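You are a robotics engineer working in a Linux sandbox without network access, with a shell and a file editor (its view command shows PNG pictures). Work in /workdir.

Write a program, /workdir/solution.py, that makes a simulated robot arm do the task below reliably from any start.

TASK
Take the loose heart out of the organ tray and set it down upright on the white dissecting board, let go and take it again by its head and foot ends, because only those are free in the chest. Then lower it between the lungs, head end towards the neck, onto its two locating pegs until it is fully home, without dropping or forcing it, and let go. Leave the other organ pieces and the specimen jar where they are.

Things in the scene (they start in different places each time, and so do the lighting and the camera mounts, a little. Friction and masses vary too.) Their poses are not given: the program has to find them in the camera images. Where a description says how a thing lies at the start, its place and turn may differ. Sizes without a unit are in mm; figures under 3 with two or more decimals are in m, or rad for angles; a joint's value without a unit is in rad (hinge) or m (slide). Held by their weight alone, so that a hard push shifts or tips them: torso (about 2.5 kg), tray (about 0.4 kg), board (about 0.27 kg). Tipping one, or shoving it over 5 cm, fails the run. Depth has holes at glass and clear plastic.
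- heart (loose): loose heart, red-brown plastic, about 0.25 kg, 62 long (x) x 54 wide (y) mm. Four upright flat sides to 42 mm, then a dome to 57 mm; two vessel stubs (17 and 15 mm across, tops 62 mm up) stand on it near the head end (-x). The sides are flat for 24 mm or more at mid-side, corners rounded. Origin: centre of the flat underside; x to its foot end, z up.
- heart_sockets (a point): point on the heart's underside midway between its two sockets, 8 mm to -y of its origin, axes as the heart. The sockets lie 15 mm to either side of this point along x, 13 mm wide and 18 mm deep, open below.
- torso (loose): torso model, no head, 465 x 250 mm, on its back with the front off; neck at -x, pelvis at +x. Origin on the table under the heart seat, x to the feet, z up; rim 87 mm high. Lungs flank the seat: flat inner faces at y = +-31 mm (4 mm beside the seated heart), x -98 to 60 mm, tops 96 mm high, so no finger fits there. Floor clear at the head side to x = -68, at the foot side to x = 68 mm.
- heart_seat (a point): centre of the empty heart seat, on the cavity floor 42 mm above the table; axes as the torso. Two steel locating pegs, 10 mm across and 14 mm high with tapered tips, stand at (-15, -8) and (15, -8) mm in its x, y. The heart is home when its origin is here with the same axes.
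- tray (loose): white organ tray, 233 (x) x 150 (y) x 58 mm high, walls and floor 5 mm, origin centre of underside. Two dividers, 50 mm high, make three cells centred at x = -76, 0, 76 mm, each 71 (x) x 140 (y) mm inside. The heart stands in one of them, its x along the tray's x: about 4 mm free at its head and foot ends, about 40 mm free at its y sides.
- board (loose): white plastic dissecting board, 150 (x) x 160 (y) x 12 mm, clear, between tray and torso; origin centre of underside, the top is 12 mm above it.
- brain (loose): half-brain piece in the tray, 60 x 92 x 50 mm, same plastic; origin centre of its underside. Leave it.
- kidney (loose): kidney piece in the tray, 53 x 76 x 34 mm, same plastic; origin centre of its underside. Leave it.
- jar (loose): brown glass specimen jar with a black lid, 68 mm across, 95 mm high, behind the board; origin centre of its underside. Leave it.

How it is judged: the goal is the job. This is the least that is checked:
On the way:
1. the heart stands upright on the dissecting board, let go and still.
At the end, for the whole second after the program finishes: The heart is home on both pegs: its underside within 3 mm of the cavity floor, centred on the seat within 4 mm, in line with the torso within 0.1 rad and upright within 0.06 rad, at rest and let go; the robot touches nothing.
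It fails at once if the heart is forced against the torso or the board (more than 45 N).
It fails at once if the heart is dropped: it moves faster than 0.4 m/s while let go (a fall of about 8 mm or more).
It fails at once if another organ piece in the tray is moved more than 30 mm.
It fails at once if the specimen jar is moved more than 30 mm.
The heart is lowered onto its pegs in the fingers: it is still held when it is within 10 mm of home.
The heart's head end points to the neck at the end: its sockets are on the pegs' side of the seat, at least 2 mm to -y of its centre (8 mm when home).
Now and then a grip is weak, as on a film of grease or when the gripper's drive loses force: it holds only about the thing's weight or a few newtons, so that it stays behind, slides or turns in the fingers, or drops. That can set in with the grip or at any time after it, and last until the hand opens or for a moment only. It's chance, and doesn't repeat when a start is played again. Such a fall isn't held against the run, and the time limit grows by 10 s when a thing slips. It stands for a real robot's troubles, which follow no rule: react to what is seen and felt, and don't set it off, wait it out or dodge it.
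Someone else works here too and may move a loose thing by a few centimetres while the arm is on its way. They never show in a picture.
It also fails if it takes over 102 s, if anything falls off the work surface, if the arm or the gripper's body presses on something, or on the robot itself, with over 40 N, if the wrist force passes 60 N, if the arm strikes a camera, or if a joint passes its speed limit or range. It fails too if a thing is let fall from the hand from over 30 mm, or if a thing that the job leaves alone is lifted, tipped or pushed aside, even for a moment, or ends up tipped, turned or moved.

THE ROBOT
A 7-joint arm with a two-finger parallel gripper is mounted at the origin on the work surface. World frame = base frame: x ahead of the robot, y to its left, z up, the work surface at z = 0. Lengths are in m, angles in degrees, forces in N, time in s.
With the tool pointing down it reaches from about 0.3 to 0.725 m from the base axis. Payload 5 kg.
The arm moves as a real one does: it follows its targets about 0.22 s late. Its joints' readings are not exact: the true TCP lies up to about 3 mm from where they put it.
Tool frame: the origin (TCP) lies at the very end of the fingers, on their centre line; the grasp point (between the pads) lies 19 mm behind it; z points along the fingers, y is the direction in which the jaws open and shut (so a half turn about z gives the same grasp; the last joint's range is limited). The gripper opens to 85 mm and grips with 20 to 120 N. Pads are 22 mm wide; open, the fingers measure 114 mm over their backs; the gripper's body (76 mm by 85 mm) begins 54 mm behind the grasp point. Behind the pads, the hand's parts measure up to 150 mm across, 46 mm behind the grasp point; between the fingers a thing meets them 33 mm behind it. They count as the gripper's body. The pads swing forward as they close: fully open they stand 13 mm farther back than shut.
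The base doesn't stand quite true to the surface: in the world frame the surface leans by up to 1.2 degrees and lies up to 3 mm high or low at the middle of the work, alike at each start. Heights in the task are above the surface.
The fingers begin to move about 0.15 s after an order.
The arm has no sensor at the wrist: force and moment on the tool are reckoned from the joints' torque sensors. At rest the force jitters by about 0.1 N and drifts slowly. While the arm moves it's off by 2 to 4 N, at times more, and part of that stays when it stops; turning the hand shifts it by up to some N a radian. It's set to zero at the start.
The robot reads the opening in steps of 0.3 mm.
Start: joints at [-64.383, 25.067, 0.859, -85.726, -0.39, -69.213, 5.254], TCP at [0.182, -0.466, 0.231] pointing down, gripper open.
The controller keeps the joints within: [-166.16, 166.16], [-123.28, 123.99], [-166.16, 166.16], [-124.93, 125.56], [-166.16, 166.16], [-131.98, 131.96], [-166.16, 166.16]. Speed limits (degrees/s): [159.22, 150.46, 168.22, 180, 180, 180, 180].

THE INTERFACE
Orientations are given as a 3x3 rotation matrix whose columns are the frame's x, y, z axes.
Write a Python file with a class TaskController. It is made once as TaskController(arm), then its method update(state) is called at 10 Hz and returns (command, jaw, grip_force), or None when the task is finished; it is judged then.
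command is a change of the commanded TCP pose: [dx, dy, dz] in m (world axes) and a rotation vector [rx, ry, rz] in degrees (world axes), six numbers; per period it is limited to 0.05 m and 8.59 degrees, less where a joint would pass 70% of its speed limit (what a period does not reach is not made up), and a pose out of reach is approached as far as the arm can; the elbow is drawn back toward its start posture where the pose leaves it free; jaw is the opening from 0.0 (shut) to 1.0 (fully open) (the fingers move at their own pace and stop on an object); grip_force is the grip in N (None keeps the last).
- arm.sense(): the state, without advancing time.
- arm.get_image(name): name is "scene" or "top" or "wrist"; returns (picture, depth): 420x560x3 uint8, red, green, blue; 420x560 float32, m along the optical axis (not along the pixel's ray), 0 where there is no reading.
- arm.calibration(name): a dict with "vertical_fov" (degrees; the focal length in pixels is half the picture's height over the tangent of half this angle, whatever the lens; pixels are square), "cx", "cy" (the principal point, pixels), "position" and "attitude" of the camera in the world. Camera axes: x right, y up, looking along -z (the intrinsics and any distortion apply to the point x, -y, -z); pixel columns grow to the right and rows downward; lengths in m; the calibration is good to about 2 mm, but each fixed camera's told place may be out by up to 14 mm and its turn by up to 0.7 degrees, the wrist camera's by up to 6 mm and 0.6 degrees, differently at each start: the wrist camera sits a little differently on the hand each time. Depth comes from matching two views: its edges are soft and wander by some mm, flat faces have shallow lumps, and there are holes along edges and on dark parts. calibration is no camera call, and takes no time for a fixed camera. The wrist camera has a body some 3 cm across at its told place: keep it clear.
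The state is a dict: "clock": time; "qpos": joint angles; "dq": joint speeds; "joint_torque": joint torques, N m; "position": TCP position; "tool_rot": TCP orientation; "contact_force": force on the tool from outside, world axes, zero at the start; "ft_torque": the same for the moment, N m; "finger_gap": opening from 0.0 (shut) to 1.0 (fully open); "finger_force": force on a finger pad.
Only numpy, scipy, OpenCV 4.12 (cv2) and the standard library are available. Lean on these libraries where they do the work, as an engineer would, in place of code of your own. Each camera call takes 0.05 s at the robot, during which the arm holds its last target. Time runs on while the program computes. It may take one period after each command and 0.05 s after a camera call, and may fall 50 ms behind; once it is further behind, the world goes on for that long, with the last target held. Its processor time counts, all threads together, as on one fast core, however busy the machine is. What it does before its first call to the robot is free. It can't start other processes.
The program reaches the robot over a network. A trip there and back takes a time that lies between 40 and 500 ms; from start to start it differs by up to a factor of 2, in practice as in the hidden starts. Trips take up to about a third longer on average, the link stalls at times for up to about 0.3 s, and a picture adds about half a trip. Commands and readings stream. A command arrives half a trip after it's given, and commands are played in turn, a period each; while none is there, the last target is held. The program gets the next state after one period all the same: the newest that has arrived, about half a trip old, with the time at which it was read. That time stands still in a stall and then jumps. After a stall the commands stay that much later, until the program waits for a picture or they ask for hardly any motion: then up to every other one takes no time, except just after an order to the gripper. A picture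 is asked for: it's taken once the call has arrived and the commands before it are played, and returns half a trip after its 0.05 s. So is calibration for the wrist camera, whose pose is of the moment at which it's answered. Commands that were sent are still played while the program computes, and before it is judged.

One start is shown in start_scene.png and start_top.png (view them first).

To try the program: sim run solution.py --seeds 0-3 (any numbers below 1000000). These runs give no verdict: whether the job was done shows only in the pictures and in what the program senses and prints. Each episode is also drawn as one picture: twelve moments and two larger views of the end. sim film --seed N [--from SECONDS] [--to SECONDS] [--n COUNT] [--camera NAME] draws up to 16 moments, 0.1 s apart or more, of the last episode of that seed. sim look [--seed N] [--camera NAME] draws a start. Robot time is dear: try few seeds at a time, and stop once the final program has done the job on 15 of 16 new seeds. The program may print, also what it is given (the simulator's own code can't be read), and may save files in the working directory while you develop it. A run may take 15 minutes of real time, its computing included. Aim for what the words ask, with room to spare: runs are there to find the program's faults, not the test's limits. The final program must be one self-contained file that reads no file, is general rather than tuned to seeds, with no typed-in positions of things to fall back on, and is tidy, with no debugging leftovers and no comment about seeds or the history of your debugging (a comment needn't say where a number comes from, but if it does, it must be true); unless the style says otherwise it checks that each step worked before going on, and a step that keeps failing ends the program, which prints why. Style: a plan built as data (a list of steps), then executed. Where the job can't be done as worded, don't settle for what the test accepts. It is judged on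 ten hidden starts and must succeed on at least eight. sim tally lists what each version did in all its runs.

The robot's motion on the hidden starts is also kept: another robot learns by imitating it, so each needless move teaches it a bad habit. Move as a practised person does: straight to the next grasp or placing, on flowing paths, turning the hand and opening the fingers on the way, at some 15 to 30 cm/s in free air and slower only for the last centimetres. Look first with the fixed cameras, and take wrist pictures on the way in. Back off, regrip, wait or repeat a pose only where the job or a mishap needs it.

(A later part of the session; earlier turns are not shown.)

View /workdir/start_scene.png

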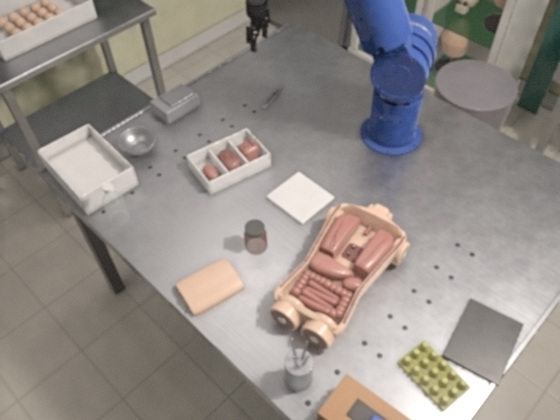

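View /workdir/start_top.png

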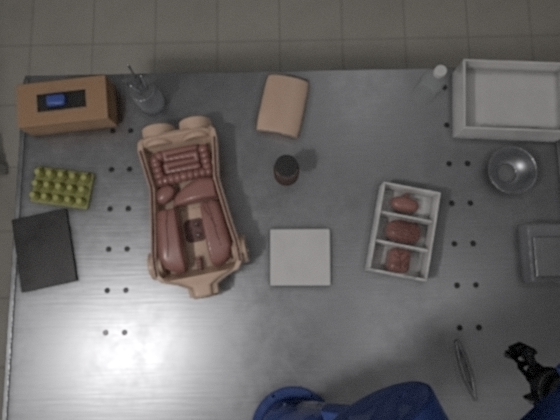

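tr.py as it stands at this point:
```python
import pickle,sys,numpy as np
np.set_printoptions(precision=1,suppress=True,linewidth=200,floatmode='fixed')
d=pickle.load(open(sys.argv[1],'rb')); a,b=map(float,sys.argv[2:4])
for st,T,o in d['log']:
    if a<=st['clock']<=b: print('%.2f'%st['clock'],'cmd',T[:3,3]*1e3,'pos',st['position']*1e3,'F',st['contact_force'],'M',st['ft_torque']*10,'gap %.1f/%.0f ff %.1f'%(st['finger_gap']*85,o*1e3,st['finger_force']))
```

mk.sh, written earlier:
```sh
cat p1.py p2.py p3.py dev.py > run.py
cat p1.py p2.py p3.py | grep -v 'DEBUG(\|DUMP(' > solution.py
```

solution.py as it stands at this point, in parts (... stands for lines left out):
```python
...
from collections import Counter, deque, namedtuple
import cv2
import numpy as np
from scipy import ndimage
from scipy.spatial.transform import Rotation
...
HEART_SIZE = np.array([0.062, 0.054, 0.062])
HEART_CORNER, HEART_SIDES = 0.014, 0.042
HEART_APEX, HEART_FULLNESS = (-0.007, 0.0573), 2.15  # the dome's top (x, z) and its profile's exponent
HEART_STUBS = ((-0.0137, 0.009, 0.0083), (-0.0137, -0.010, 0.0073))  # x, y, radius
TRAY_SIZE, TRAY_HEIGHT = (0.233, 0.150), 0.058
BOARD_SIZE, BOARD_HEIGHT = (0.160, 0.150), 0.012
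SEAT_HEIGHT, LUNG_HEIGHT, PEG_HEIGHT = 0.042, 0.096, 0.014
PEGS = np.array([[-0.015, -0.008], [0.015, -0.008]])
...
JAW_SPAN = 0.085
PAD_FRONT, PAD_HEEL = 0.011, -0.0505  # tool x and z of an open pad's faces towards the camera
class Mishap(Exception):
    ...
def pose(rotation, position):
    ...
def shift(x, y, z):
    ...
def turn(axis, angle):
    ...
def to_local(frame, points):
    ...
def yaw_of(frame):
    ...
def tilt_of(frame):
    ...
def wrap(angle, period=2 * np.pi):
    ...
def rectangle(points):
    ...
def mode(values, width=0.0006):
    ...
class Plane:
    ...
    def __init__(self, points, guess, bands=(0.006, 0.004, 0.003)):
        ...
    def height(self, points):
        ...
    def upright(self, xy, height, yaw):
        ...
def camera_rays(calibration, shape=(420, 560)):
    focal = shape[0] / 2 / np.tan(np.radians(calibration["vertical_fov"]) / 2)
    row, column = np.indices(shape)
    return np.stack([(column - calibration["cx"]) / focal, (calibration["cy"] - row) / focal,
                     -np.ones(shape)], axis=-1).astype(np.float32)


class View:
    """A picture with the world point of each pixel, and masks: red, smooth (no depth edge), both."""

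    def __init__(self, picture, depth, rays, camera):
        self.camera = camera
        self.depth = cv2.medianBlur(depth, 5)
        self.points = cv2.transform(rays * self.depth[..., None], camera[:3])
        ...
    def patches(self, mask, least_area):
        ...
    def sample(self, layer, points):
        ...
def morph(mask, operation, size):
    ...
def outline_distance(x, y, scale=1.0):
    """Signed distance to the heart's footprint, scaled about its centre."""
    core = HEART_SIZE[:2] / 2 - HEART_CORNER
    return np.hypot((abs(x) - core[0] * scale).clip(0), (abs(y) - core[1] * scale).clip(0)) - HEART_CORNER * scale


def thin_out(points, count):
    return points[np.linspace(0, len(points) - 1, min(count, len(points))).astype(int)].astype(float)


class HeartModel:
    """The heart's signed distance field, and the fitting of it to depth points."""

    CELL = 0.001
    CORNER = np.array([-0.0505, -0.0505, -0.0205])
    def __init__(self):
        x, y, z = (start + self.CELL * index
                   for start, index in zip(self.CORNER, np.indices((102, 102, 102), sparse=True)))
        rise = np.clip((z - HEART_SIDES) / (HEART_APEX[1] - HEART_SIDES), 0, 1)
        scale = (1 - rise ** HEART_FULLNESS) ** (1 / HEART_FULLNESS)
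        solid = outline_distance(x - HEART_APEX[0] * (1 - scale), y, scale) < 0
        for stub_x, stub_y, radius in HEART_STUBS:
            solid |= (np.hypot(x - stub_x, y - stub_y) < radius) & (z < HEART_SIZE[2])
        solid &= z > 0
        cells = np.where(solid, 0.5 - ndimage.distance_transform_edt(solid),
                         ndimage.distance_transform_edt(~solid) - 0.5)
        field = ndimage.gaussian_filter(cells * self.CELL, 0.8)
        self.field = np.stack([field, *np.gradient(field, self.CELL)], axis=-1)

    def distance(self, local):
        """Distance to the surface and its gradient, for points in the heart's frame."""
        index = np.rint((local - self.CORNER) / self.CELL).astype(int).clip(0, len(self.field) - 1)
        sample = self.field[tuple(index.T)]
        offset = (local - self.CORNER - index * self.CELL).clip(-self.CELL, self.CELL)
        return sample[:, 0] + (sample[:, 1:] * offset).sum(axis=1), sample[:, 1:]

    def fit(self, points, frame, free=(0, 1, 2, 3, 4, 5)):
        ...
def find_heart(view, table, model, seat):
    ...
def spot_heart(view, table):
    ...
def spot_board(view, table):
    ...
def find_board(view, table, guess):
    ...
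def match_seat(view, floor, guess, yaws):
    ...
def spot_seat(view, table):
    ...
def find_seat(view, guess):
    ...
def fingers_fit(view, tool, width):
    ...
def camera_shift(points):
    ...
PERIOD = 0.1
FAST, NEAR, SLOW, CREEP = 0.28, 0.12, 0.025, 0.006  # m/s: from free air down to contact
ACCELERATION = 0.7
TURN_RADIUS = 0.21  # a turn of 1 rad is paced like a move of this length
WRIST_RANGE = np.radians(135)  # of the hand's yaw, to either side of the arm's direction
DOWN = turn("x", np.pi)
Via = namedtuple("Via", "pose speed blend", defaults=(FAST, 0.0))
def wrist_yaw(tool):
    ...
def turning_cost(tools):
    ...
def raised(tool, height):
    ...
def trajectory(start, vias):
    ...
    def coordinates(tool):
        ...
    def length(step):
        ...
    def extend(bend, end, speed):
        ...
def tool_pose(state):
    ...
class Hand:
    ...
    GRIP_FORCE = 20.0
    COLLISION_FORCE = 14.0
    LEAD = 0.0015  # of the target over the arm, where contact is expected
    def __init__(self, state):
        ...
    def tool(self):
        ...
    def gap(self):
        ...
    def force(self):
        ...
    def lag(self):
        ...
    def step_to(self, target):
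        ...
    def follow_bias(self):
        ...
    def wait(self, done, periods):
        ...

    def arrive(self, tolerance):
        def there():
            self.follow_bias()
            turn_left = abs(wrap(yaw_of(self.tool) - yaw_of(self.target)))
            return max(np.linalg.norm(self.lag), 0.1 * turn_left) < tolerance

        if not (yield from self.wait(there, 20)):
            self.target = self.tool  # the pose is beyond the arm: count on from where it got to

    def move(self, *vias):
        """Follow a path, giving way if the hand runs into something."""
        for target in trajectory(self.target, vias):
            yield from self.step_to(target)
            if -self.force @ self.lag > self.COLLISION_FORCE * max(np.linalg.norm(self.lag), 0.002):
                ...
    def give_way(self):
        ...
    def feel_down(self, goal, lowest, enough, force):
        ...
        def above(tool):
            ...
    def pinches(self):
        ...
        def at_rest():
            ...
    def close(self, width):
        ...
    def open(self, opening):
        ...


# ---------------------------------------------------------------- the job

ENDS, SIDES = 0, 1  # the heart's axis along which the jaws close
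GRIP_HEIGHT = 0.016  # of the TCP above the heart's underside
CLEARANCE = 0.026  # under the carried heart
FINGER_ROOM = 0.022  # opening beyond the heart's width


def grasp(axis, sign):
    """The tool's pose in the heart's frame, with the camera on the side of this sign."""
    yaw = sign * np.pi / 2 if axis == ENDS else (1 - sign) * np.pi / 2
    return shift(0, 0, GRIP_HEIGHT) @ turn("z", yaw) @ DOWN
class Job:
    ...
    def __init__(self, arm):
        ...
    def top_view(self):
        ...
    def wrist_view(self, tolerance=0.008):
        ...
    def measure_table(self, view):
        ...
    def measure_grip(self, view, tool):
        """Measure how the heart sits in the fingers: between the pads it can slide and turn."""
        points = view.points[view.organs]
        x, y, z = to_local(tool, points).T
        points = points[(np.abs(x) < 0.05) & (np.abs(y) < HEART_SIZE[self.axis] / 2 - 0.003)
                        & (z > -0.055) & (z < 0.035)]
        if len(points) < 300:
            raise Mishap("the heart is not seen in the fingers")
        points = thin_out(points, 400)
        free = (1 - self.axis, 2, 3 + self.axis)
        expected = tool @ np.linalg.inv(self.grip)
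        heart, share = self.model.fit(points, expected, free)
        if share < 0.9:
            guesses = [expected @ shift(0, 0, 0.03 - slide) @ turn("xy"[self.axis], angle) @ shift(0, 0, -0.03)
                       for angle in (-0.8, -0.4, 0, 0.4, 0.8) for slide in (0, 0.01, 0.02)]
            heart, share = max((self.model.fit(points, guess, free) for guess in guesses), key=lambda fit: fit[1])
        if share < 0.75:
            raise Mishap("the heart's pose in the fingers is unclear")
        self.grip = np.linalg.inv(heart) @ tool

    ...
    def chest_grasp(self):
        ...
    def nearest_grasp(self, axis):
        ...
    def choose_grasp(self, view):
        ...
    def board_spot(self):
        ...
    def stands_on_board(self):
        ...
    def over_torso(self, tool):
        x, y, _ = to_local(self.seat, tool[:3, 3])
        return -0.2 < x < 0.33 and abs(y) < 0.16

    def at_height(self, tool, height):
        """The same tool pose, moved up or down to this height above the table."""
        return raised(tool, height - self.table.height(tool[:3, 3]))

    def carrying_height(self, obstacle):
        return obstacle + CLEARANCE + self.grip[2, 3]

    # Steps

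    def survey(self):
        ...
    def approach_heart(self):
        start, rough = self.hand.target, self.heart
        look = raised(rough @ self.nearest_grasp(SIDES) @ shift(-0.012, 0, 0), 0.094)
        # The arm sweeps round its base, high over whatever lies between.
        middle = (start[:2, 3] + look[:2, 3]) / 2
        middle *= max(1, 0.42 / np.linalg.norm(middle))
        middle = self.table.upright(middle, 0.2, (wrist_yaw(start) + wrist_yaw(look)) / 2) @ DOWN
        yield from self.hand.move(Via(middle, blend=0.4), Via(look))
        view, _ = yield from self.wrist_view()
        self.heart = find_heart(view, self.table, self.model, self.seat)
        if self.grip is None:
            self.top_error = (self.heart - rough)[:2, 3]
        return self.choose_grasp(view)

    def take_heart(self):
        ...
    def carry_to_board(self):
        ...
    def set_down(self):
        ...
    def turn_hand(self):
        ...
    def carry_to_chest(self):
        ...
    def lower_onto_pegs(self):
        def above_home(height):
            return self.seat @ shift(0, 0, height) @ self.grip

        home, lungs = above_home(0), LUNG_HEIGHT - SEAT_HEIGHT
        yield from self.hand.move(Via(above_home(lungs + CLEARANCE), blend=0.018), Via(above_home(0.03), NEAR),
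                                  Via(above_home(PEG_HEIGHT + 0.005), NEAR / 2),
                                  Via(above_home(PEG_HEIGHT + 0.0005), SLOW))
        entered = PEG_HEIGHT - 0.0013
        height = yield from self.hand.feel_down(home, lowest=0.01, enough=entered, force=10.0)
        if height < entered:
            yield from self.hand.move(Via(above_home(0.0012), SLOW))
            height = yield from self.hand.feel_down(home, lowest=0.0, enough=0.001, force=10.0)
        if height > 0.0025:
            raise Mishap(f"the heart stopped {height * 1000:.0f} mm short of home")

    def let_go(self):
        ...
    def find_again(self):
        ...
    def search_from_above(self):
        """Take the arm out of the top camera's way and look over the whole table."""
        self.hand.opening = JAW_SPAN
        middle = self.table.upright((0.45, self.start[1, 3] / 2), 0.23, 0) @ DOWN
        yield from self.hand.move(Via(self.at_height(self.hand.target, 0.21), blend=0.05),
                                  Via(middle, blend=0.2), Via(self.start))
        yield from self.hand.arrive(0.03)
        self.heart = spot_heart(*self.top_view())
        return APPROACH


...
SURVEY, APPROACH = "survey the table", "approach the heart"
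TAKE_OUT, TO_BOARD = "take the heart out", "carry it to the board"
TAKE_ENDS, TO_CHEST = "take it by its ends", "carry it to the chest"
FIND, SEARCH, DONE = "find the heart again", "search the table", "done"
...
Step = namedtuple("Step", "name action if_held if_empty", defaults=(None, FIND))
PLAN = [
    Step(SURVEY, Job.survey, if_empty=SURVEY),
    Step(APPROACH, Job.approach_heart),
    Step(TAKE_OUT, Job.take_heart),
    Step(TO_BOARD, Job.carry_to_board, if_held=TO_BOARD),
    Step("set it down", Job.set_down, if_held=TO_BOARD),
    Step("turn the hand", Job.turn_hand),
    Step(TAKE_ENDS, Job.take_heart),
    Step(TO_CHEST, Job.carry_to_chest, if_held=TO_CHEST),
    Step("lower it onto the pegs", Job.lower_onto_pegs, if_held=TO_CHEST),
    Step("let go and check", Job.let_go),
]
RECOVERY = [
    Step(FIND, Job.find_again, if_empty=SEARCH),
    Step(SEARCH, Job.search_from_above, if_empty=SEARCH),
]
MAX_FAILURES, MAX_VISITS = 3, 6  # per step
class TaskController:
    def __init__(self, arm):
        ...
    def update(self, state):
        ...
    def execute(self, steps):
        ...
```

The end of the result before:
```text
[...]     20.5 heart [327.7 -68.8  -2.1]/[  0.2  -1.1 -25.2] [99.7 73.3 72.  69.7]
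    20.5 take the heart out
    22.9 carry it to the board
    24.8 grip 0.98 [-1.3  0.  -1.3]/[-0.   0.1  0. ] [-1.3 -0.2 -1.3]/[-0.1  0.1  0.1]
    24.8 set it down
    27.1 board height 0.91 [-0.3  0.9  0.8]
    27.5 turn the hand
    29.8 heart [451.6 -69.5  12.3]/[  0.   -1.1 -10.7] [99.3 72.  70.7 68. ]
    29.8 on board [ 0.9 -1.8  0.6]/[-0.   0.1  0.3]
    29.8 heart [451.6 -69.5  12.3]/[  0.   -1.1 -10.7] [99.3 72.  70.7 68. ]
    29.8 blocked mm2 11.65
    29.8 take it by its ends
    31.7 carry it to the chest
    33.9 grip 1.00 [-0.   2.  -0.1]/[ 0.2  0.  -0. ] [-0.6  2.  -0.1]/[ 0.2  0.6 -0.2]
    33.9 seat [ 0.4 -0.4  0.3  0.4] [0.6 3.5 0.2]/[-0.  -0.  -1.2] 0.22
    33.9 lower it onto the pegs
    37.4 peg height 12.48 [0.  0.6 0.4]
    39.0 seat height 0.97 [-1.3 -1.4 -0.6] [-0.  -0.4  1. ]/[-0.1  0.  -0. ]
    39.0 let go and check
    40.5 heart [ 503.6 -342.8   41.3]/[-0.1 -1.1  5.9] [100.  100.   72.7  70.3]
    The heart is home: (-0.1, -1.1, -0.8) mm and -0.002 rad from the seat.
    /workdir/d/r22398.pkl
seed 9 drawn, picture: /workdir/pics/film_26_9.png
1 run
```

```bash
cd /workdir; python3 tr.py d/r22398.pkl 37.2 39.8 | cut -c1-120; echo; python3 tr.py d/r19817.pkl 32.9 34.2| cut -c1-120; echo; python3 tr.py d/r19817.pkl 39 41.2| cut -c1-120; sim film --seed 15 --from 5 --to 47 --n 16 --camera wrist
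```

```text
37.22 cmd [ 503.1 -343.6   69.7] pos [ 503.0 -343.8   71.2] F [-2.4 -0.5 -4.0] M [-0.4 -0.1  1.7] gap 60.9/0 ff 22.7
37.32 cmd [ 503.1 -343.6   69.4] pos [ 503.0 -343.9   70.9] F [-2.3 -0.3 -3.9] M [-0.4 -0.3  1.6] gap 60.9/0 ff 22.7
37.42 cmd [ 503.1 -343.6   67.9] pos [ 503.0 -343.9   70.7] F [-2.2 -0.4 -4.0] M [-0.4 -0.3  1.5] gap 60.9/0 ff 22.7
37.51 cmd [ 503.2 -343.6   65.6] pos [ 503.1 -343.9   70.5] F [-2.1 -0.4 -3.9] M [-0.6 -0.2  1.5] gap 60.9/0 ff 22.7
37.62 cmd [ 503.3 -343.6   63.3] pos [ 503.1 -343.9   70.3] F [-2.0 -0.2 -4.0] M [-0.6 -0.1  1.5] gap 60.9/0 ff 22.7
37.73 cmd [ 503.3 -343.6   60.9] pos [ 503.1 -343.9   70.1] F [-2.0 -0.1 -4.1] M [-0.8 -0.0  1.5] gap 60.9/0 ff 22.7
37.82 cmd [ 503.4 -343.6   59.4] pos [ 503.1 -343.9   69.9] F [-1.8 -0.2 -4.2] M [-0.8  0.1  1.2] gap 60.9/0 ff 22.7
37.92 cmd [ 503.4 -343.6   59.4] pos [ 503.4 -344.1   69.6] F [-1.7 -0.4 -4.2] M [-0.8  0.2  1.2] gap 60.9/0 ff 22.7
38.01 cmd [ 503.4 -343.6   59.4] pos [ 503.8 -344.3   69.3] F [-2.1 -0.3 -3.6] M [-0.5  1.3  1.0] gap 60.9/0 ff 22.7
38.12 cmd [ 503.4 -343.6   59.4] pos [ 503.7 -344.7   68.1] F [-5.4 -0.7 -0.2] M [-1.5  8.9  0.7] gap 60.9/0 ff 23.0
38.22 cmd [ 503.4 -343.6   59.4] pos [ 503.0 -344.7   65.1] F [-5.3  1.0 -3.4] M [2.3 8.4 0.8] gap 60.9/0 ff 22.6
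38.31 cmd [ 503.4 -343.6   59.4] pos [ 502.8 -344.2   62.1] F [-5.3 -1.5 -3.9] M [-2.3  8.8  0.3] gap 60.9/0 ff 22.6
38.41 cmd [ 503.4 -343.6   58.8] pos [ 502.9 -343.8   60.3] F [-5.4 -1.6 -3.9] M [-2.0  9.1  0.2] gap 60.9/0 ff 22.6
38.52 cmd [ 503.4 -343.6   58.4] pos [ 503.3 -343.8   59.9] F [-4.9 -1.3 -4.1] M [-1.0  8.5  0.1] gap 60.9/0 ff 22.6
38.59 cmd [ 503.4 -343.6   58.3] pos [ 503.3 -343.8   59.8] F [-4.8 -1.0 -4.2] M [-0.7  8.6  0.0] gap 60.9/0 ff 22.6
38.73 cmd [ 503.4 -343.6   58.2] pos [ 503.3 -343.9   59.7] F [-4.9 -1.2 -4.1] M [-1.1  8.6  0.0] gap 60.9/0 ff 22.6
38.83 cmd [ 503.4 -343.6   58.2] pos [ 503.3 -344.0   59.5] F [-5.2 -1.4 -4.0] M [-1.4  9.2  0.0] gap 60.9/0 ff 22.6
38.91 cmd [ 503.4 -343.6   58.2] pos [ 503.4 -344.0   59.3] F [-5.3 -1.2 -4.0] M [-1.4  9.6  0.0] gap 60.9/0 ff 22.6
39.02 cmd [ 503.4 -343.6   58.2] pos [ 503.4 -344.0   59.2] F [-5.4 -1.1 -4.0] M [-1.5 10.1  0.1] gap 60.9/80 ff 22.6
39.10 cmd [ 503.4 -343.6   58.2] pos [ 503.5 -344.1   59.1] F [-4.8 -1.0 -4.0] M [-1.3  9.0 -0.0] gap 60.9/80 ff 22.6
39.23 cmd [ 503.4 -343.6   58.2] pos [ 503.6 -344.1   59.0] F [-4.7 -1.3 -3.9] M [-1.9  9.0  0.1] gap 60.9/80 ff 22.6
39.32 cmd [ 503.4 -343.6   58.2] pos [ 503.6 -344.0   58.9] F [-4.5 -1.3 -3.9] M [-1.9  8.5 -0.2] gap 60.9/80 ff 22.6
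39.42 cmd [ 503.3 -343.6   61.3] pos [ 504.1 -344.1   58.9] F [-1.3 -0.7 -1.9] M [-1.0  0.7  0.5] gap 69.0/80 ff 0.0
39.51 cmd [ 503.1 -343.6   70.5] pos [ 504.4 -343.8   58.9] F [-1.2 -0.6 -1.4] M [-0.8  0.4  0.6] gap 79.7/80 ff 0.0
39.62 cmd [ 502.8 -343.5   85.8] pos [ 504.4 -344.0   58.9] F [-1.3 -0.9 -1.6] M [-0.9  0.6  0.6] gap 80.0/80 ff 0.0
39.72 cmd [ 502.4 -343.4  105.7] pos [ 504.3 -344.3   58.9] F [-1.2 -0.7 -1.5] M [-0.9  0.6  0.4] gap 80.0/80 ff 0.0

32.98 cmd [ 590.7 -238.6   72.4] pos [ 590.4 -239.9   73.9] F [-0.0  3.4  5.4] M [3.4 1.9 1.0] gap 60.9/0 ff 23.5
33.08 cmd [ 590.7 -238.6   72.3] pos [ 590.4 -239.9   73.8] F [-0.1  4.0  7.1] M [4.4 2.3 0.8] gap 60.9/0 ff 23.7
33.17 cmd [ 590.7 -238.6   72.3] pos [ 590.4 -240.0   73.8] F [-0.1  3.4  7.2] M [3.3 2.5 0.9] gap 60.9/0 ff 23.7
33.27 cmd [ 590.7 -238.6   72.2] pos [ 590.5 -240.0   73.7] F [-0.2  4.0  8.0] M [3.9 2.7 0.9] gap 60.9/0 ff 23.9
33.37 cmd [ 590.7 -238.6   73.7] pos [ 590.5 -240.1   73.7] F [-0.2  4.2  8.6] M [4.6 3.0 0.7] gap 60.9/0 ff 24.0
33.48 cmd [ 590.7 -238.6   77.1] pos [ 590.5 -240.1   73.7] F [-0.2  4.5  9.3] M [5.3 2.8 0.8] gap 60.9/0 ff 24.0
33.58 cmd [ 590.7 -238.6   87.2] pos [ 590.5 -240.1   73.7] F [-0.3  4.7  9.5] M [5.8 2.9 0.8] gap 60.9/0 ff 24.1
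33.67 cmd [ 590.7 -238.6  104.1] pos [ 590.5 -240.1   73.7] F [-0.1  4.8  9.5] M [6.0 2.6 0.7] gap 60.9/0 ff 24.1
33.77 cmd [ 590.7 -238.6  122.8] pos [ 590.4 -240.2   73.7] F [0.4 4.1 8.8] M [4.5 1.3 0.7] gap 60.9/0 ff 24.0
33.88 cmd [ 590.2 -234.9  134.3] pos [ 590.3 -240.7   73.7] F [1.3 3.6 7.9] M [ 4.1 -1.2  0.7] gap 60.9/0 ff 24.0
33.98 cmd [ 588.6 -223.4  138.1] pos [ 585.7 -240.2   75.2] F [-1.2  0.4 -4.0] M [-0.6  0.9  0.7] gap 60.9/0 ff 22.5
34.08 cmd [ 586.0 -204.6  138.2] pos [ 585.0 -239.8   88.8] F [-1.5  0.1 -2.3] M [ 0.1 -0.8  0.6] gap 60.9/0 ff 22.5
34.17 cmd [ 583.7 -187.9  138.2] pos [ 589.4 -239.7  107.9] F [-0.9  0.5 -3.3] M [-1.2  0.5  1.2] gap 60.9/0 ff 22.6

39.05 cmd [ 583.7 -236.2   70.3] pos [ 583.6 -237.0   73.1] F [ 1.3  0.3 -3.1] M [-0.5  1.6 -0.3] gap 60.9/0 ff 22.6
39.15 cmd [ 583.8 -236.2   68.0] pos [ 583.6 -236.9   72.9] F [ 1.3  0.4 -2.9] M [-0.5  1.4 -0.2] gap 60.9/0 ff 22.6
39.25 cmd [ 583.8 -236.2   65.6] pos [ 583.6 -236.9   72.7] F [ 1.5  0.4 -2.8] M [-0.4  1.4 -0.3] gap 60.9/0 ff 22.6
39.36 cmd [ 583.8 -236.2   63.3] pos [ 583.6 -236.9   72.5] F [ 1.5  0.2 -2.6] M [-0.3  1.3 -0.3] gap 60.9/0 ff 22.6
39.45 cmd [ 583.9 -236.2   61.8] pos [ 583.7 -236.9   72.1] F [ 1.4  0.5 -2.5] M [-0.5  1.2 -0.2] gap 60.9/0 ff 22.6
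39.55 cmd [ 583.9 -236.2   61.8] pos [ 583.8 -236.9   71.0] F [ 2.1  0.1 -2.3] M [-0.3  1.3 -0.8] gap 60.9/0 ff 22.6
39.66 cmd [ 583.9 -236.2   61.8] pos [ 583.9 -236.7   68.8] F [ 2.4 -1.9 -0.6] M [-4.0  1.3 -1.0] gap 60.9/0 ff 22.8
39.76 cmd [ 583.9 -236.2   61.8] pos [ 584.0 -236.9   66.6] F [ 2.8 -3.2 -2.0] M [-5.6  1.0 -1.2] gap 60.9/0 ff 22.6
39.85 cmd [ 583.9 -236.2   61.8] pos [ 584.0 -236.9   64.6] F [ 3.1 -4.1 -1.8] M [-8.4  0.9 -0.9] gap 60.9/0 ff 22.7
39.97 cmd [ 583.9 -236.2   61.5] pos [ 584.0 -236.9   63.0] F [ 3.0 -4.8 -2.2] M [-11.2   1.2  -0.2] gap 60.9/0 ff 22.7
40.07 cmd [ 583.9 -236.2   61.1] pos [ 584.0 -236.8   62.6] F [ 2.4 -4.2 -2.0] M [-9.8  1.3 -0.1] gap 60.9/0 ff 22.7
40.15 cmd [ 583.9 -236.2   61.0] pos [ 584.0 -236.8   62.5] F [ 2.5 -4.3 -1.9] M [-9.5  1.1 -0.3] gap 60.9/0 ff 22.7
40.26 cmd [ 583.9 -236.2   61.0] pos [ 584.1 -236.6   62.5] F [ 1.8 -4.5 -2.0] M [-10.2   2.2  -0.2] gap 60.9/0 ff 22.6
40.34 cmd [ 583.9 -236.2   60.9] pos [ 584.1 -236.2   62.4] F [ 1.8 -4.3 -2.0] M [-9.9  2.2 -0.2] gap 60.9/0 ff 22.6
40.46 cmd [ 583.9 -236.2   60.9] pos [ 584.1 -236.0   62.4] F [ 2.1 -4.3 -1.8] M [-10.3   2.0  -0.3] gap 60.9/0 ff 22.6
40.55 cmd [ 583.9 -236.2   60.7] pos [ 584.6 -236.0   62.2] F [ 2.3 -2.7 -2.1] M [-7.2  1.2 -0.1] gap 60.9/0 ff 22.6
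40.65 cmd [ 583.9 -236.2   60.7] pos [ 584.4 -236.0   61.4] F [ 2.9 -3.9 -1.7] M [-9.2 -0.2 -0.1] gap 60.9/80 ff 22.7
40.74 cmd [ 583.9 -236.2   60.7] pos [ 584.4 -236.0   61.1] F [ 3.2 -4.4 -1.6] M [-10.4  -0.3  -0.1] gap 60.9/80 ff 22.7
40.86 cmd [ 583.9 -236.2   60.7] pos [ 584.4 -236.0   61.1] F [ 3.4 -4.5 -1.6] M [-10.8  -0.7   0.1] gap 60.9/80 ff 22.7
40.96 cmd [ 583.9 -236.2   60.7] pos [ 584.4 -236.0   61.1] F [ 3.4 -4.5 -1.6] M [-10.6  -0.8   0.0] gap 60.9/80 ff 22.7
41.06 cmd [ 583.8 -236.2   63.7] pos [ 584.4 -235.8   61.1] F [ 2.6  0.6 -0.6] M [-0.1  1.3 -0.6] gap 64.2/80 ff 0.0
41.15 cmd [ 583.7 -236.3   72.9] pos [ 584.3 -235.9   61.1] F [ 2.1  0.2 -0.8] M [-0.6  1.7 -0.7] gap 76.8/80 ff 0.0
picture: /workdir/pics/part_0_15.png
```

View /workdir/pics/part_0_15.png

```bash
cd /workdir; sed -n '/^class Job/,$p' solution.py | head -20; awk 'length>112' solution.py; python3 -m pyflakes solution.py 2>&1 | head; wc -l solution.py
```

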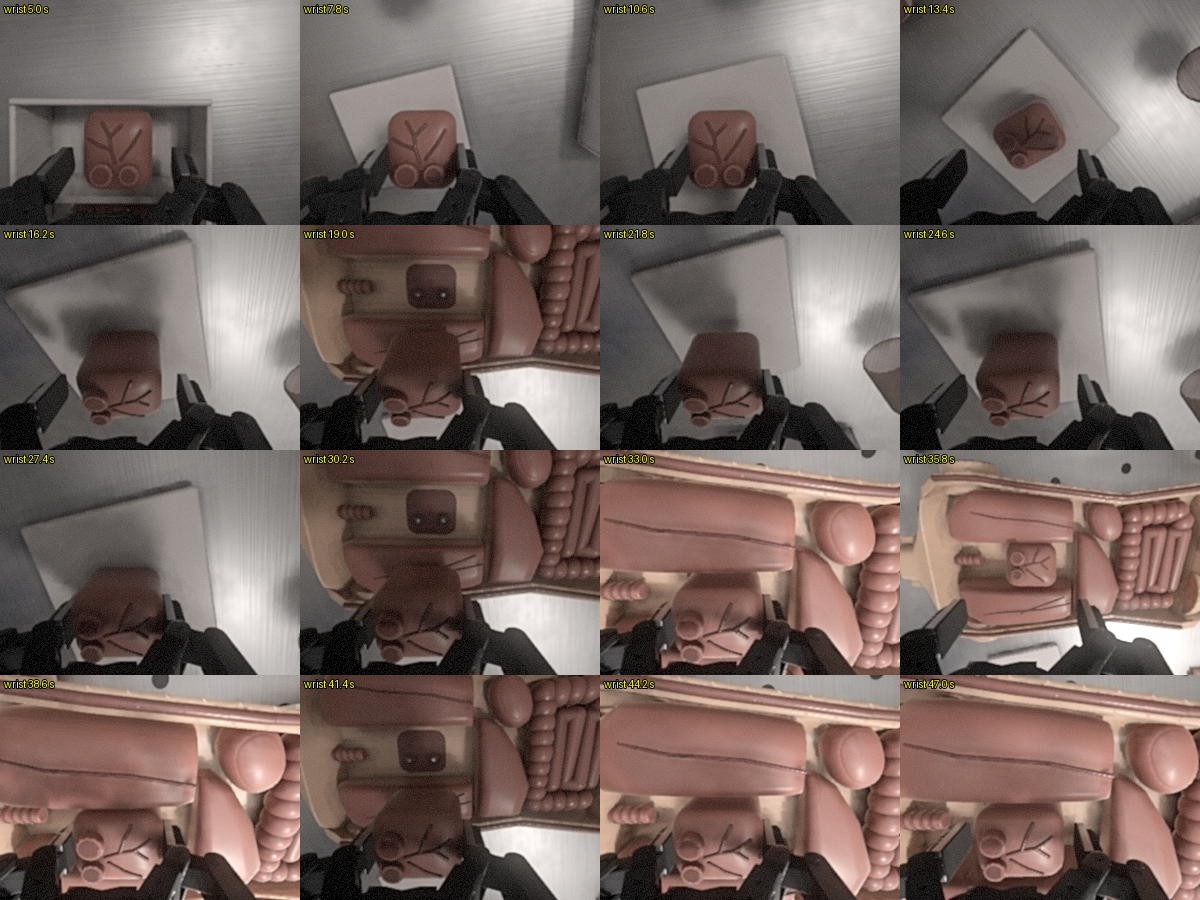

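```text
class Job:
    """What is known of the scene, and the steps' actions. An action may return the next step's name."""

    def __init__(self, arm):
        self.model = HeartModel()
        self.arm = arm
        self.hand = Hand(arm.sense())
        self.start = self.hand.tool
        top, wrist = arm.calibration("top"), arm.calibration("wrist")
        self.top_rays, self.wrist_rays = camera_rays(top), camera_rays(wrist)
        self.top_camera = pose(top["attitude"], top["position"])
        self.mount = np.linalg.inv(self.start) @ pose(wrist["attitude"], wrist["position"])
        self.table = self.heart = self.board = self.seat = None
        self.axis, self.grip = SIDES, None  # how the heart is held: jaw axis, tool in the heart's frame
        self.calibrated = self.stood_on_board = False
        self.top_error = None  # how far the top camera misplaced the heart, until that is put to use

    # Looking

    def top_view(self):
    return np.hypot((abs(x) - core[0] * scale).clip(0), (abs(y) - core[1] * scale).clip(0)) - HEART_CORNER * scale
            heart, share = max((self.model.fit(points, guess, free) for guess in guesses), key=lambda fit: fit[1])
        yield from self.hand.move(Via(self.at_height(start, height), blend=0.015 if self.over_torso(start) else 0.06),
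        report = f"({x * 1000:.1f}, {y * 1000:.1f}, {z * 1000:.1f}) mm and {yaw_of(error):.3f} rad from the seat"
        if self.hand.opening == 0 and self.table.height(lost[:3, 3]) > self.table.height(self.heart[:3, 3]) + 0.05:
885 solution.py
```

```bash
cd /workdir; python3 - <<'E'
def rep(fn,*pairs):
    s=open(fn).read()
    for a,b in pairs:
        assert a in s,a
        s=s.replace(a,b)
    open(fn,'w').write(s)
rep('p1.py',('''    core = HEART_SIZE[:2] / 2 - HEART_CORNER
    return np.hypot((abs(x) - core[0] * scale).clip(0), (abs(y) - core[1] * scale).clip(0)) - HEART_CORNER * scale''',
'''    core_x, core_y = (scale * (size / 2 - HEART_CORNER) for size in HEART_SIZE[:2])
    return np.hypot((abs(x) - core_x).clip(0), (abs(y) - core_y).clip(0)) - scale * HEART_CORNER'''),
('"""Signed distance to the heart\'s footprint, scaled about its centre."""','"""Distance outside the heart\'s footprint (negative inside), which is scaled about its centre."""'),
('"""A picture with the world point of each pixel, and masks: red, smooth (no depth edge), both."""','''"""A picture with each pixel's world point, and masks: red, smooth (no depth edge), organs (both)."""'''),
('''    CORNER = np.array([-0.0505, -0.0505, -0.0205])''','''    ORIGIN = np.array([-0.0505, -0.0505, -0.0205])  # of the field's grid'''),('self.CORNER','self.ORIGIN'))
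rep('p3.py',
('''        if not (yield from self.wait(there, 20)):
            self.target = self.tool  # the pose is beyond the arm: count on from where it got to''','''        yield from self.wait(there, 20)
        if np.linalg.norm(self.lag) > max(tolerance, 0.01):
            self.target = self.tool  # the pose is beyond the arm: count on from where it got to'''),
('''            guesses = [expected @ shift(0, 0, 0.03 - slide) @ turn("xy"[self.axis], angle) @ shift(0, 0, -0.03)
                       for angle in (-0.8, -0.4, 0, 0.4, 0.8) for slide in (0, 0.01, 0.02)]
            heart, share = max((self.model.fit(points, guess, free) for guess in guesses), key=lambda fit: fit[1])''',
'''            slips = [shift(0, 0, 0.03 - slide) @ turn("xy"[self.axis], angle) @ shift(0, 0, -0.03)
                     for angle in (-0.8, -0.4, 0, 0.4, 0.8) for slide in (0, 0.01, 0.02)]
            fits = [self.model.fit(points, expected @ slip, free) for slip in slips]
            heart, share = max(fits, key=lambda fit: fit[1])'''),
('''        yield from self.hand.move(Via(self.at_height(start, height), blend=0.015 if self.over_torso(start) else 0.06),
                                  Via(look))''','''        blend = 0.015 if self.over_torso(start) else 0.06
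        yield from self.hand.move(Via(self.at_height(start, height), blend=blend), Via(look))'''),
('''        report = f"({x * 1000:.1f}, {y * 1000:.1f}, {z * 1000:.1f}) mm and {yaw_of(error):.3f} rad from the seat"''',
'''        report = f"{np.round(error[:3, 3] * 1000, 1)} mm and {yaw_of(error):.3f} rad from the seat"'''),
('''        if self.hand.opening == 0 and self.table.height(lost[:3, 3]) > self.table.height(self.heart[:3, 3]) + 0.05:
            if (yield from self.hand.pinches()):
                self.hand.held_gap = self.hand.gap
                self.grip[2, 3] = HEART_SIDES
                return TO_BOARD
''','''        carrying = self.hand.opening == 0 and (lost - self.heart)[2, 3] > 0.05
        if carrying and (yield from self.hand.pinches()):
            self.hand.held_gap = self.hand.gap
            self.grip[2, 3] = HEART_SIDES
            return TO_BOARD
'''),
('''        middle = self.table.upright((0.45, self.start[1, 3] / 2), 0.23, 0) @ DOWN
        yield from self.hand.move(Via(self.at_height(self.hand.target, 0.21), blend=0.05),
                                  Via(middle, blend=0.2), Via(self.start))
''','''        if np.linalg.norm((self.hand.target - self.start)[:3, 3]) > 0.05:
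            lifted = self.at_height(self.hand.target, SWEEP_HEIGHT)
            yield from self.hand.move(Via(lifted, blend=0.05), self.sweep(lifted, self.start), Via(self.start))
'''),
('''        # The arm sweeps round its base, high over whatever lies between.
        middle = (start[:2, 3] + look[:2, 3]) / 2
        middle *= max(1, 0.42 / np.linalg.norm(middle))
        middle = self.table.upright(middle, 0.2, (wrist_yaw(start) + wrist_yaw(look)) / 2) @ DOWN
        yield from self.hand.move(Via(middle, blend=0.4), Via(look))
''','''        yield from self.hand.move(self.sweep(start, look), Via(look))
'''),
('''    def carrying_height(''','''    def sweep(self, start, end):
        """The via that takes a long move round the arm's base, high over whatever lies between."""
        middle = (start[:2, 3] + end[:2, 3]) / 2
        middle *= max(1, 0.42 / np.linalg.norm(middle))
        yaw = (wrist_yaw(start) + wrist_yaw(end)) / 2
        return Via(self.table.upright(middle, SWEEP_HEIGHT, yaw) @ DOWN, blend=0.4)

    def carrying_height('''),
('''FINGER_ROOM = 0.022''','''SWEEP_HEIGHT = 0.2  # of the empty hand on long moves
FINGER_ROOM = 0.022'''),
("entered = PEG_HEIGHT - 0.0013","entered = PEG_HEIGHT - 0.0017"),("lowest=0.01, enough=entered","lowest=0.009, enough=entered"),
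)
E
sh mk.sh; sim run solution.py --seeds 100-105
```

```text
seed 100: ran (31.63 s, 0.54 s of it while the program computed)
  peaks (forces smoothed over 0.04 s; joint_speed as a share of its limit): {'wrist_N': 20.91, 'joint_speed': 0.37}
  printed:
    'carry it to the chest' failed: the heart slipped in the fingers.
    The heart is home: [ 0.4 -0.3 -0.5] mm and -0.014 rad from the seat.
seed 101: ran (28.57 s, 0.75 s of it while the program computed)
  peaks (forces smoothed over 0.04 s; joint_speed as a share of its limit): {'wrist_N': 5.41, 'joint_speed': 0.36}
  printed:
    The heart is home: [ 0.9 -0.5 -0.1] mm and 0.009 rad from the seat.
seed 102: ran (28.08 s, 0.55 s of it while the program computed)
  peaks (forces smoothed over 0.04 s; joint_speed as a share of its limit): {'wrist_N': 7.16, 'joint_speed': 0.36}; upsets: ['board was moved 26 mm at 7.3 s']
  printed:
    The heart is home: [ 0.2  0.4 -1.1] mm and -0.017 rad from the seat.
seed 103: ran (29.12 s, 0.57 s of it while the program computed)
  peaks (forces smoothed over 0.04 s; joint_speed as a share of its limit): {'wrist_N': 10.3, 'joint_speed': 0.37}; upsets: ['board was moved 18 mm at 3.2 s']
  printed:
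    The heart is home: [ 0.6 -0.5 -0.1] mm and 0.005 rad from the seat.
seed 104: ran (27.01 s, 0.11 s of it while the program computed)
  peaks (forces smoothed over 0.04 s; joint_speed as a share of its limit): {'wrist_N': 12.57, 'joint_speed': 0.37}
  printed:
    The heart is home: [ 0.5  0.3 -1. ] mm and 0.008 rad from the seat.
seed 105: ran (25.87 s, 0.24 s of it while the program computed)
  peaks (forces smoothed over 0.04 s; joint_speed as a share of its limit): {'wrist_N': 23.59, 'joint_speed': 0.35}; upsets: ['board was moved 29 mm at 6.1 s']
  printed:
    The heart is home: [-0.2  0.8 -0.5] mm and -0.007 rad from the seat.
seed 100 drawn, picture: /workdir/pics/film_32_100.png
seed 101 drawn, picture: /workdir/pics/film_32_101.png
seed 102 drawn, picture: /workdir/pics/film_32_102.png
seed 103 drawn, picture: /workdir/pics/film_32_103.png
seed 104 drawn, picture: /workdir/pics/film_32_104.png
seed 105 drawn, picture: /workdir/pics/film_32_105.png
6 run
```

```bash
cd /workdir; sim film --seed 100 --from 14 --to 23 --n 16 --camera wrist
```

View /workdir/pics/film_32_100.png

```text
picture: /workdir/pics/part_1_100.png
```

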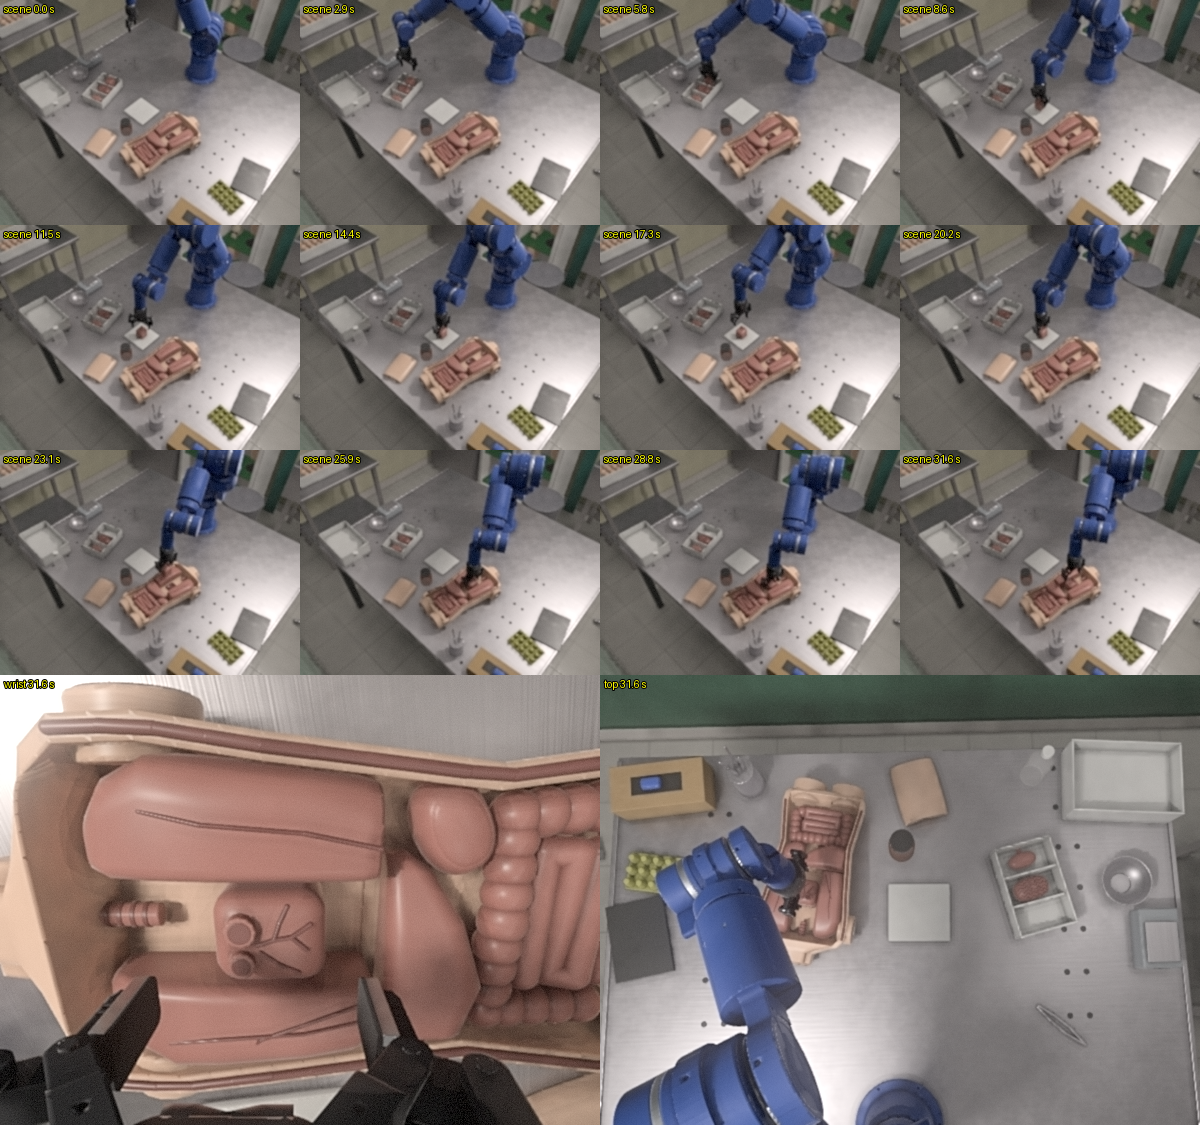

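```bash
cd /workdir; sim run solution.py --seeds 106-110 | grep -v drawn; sim run solution.py --seeds 111-115 | grep -v drawn
```

```text
seed 106: ran (28.71 s, 0.45 s of it while the program computed)
  peaks (forces smoothed over 0.04 s; joint_speed as a share of its limit): {'wrist_N': 5.01, 'joint_speed': 0.36}
  printed:
    The heart is home: [ 1.1 -0.2 -0.2] mm and 0.011 rad from the seat.
seed 107: ran (25.36 s, 0.39 s of it while the program computed)
  peaks (forces smoothed over 0.04 s; joint_speed as a share of its limit): {'wrist_N': 20.58, 'joint_speed': 0.36}
  printed:
    The heart is home: [-0.2 -0.6 -0.3] mm and 0.004 rad from the seat.
seed 108: ran (27.22 s, 0.33 s of it while the program computed)
  peaks (forces smoothed over 0.04 s; joint_speed as a share of its limit): {'wrist_N': 11.9, 'joint_speed': 0.36}; upsets: ['board was moved 27 mm at 6.6 s']
  printed:
    The heart is home: [-0.1  0.4 -1.3] mm and -0.011 rad from the seat.
seed 109: ran (26.82 s, 0.41 s of it while the program computed)
  peaks (forces smoothed over 0.04 s; joint_speed as a share of its limit): {'wrist_N': 14.47, 'joint_speed': 0.35}
  printed:
    The heart is home: [ 0.3 -0.8 -0.6] mm and 0.005 rad from the seat.
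seed 110: ran (26.4 s, 0.15 s of it while the program computed)
  peaks (forces smoothed over 0.04 s; joint_speed as a share of its limit): {'wrist_N': 10.35, 'joint_speed': 0.37}
  printed:
    The heart is home: [ 0.3 -0.3 -0.7] mm and 0.019 rad from the seat.
5 run
seed 111: ran (27.54 s, 1.14 s of it while the program computed)
  peaks (forces smoothed over 0.04 s; joint_speed as a share of its limit): {'wrist_N': 15.74, 'joint_speed': 0.36}
  printed:
    The heart is home: [-0.2 -0.9 -0.9] mm and -0.006 rad from the seat.
seed 112: ran (28.87 s, 1.43 s of it while the program computed)
  peaks (forces smoothed over 0.04 s; joint_speed as a share of its limit): {'wrist_N': 21.04, 'joint_speed': 0.36}
  printed:
    The heart is home: [ 1.  -0.3 -0.8] mm and -0.016 rad from the seat.
seed 113: ran (32.91 s, 1.21 s of it while the program computed)
  peaks (forces smoothed over 0.04 s; joint_speed as a share of its limit): {'wrist_N': 12.69, 'joint_speed': 0.36}
  printed:
    'carry it to the board' failed: the heart slipped in the fingers.
    The heart is home: [ 0.4 -0.4 -0.9] mm and -0.007 rad from the seat.
seed 114: ran (28.92 s, 1.11 s of it while the program computed)
  peaks (forces smoothed over 0.04 s; joint_speed as a share of its limit): {'wrist_N': 9.32, 'joint_speed': 0.35}
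  printed:
    The heart is home: [ 1.1 -0.6 -0.9] mm and 0.003 rad from the seat.
seed 115: ran (63.54 s, 0.1 s of it while the program computed)
  peaks (forces smoothed over 0.04 s; joint_speed as a share of its limit): {'wrist_N': 17.42, 'joint_speed': 0.35}
  printed:
    Giving up: the job keeps coming back to 'take the heart out'.
5 run
```

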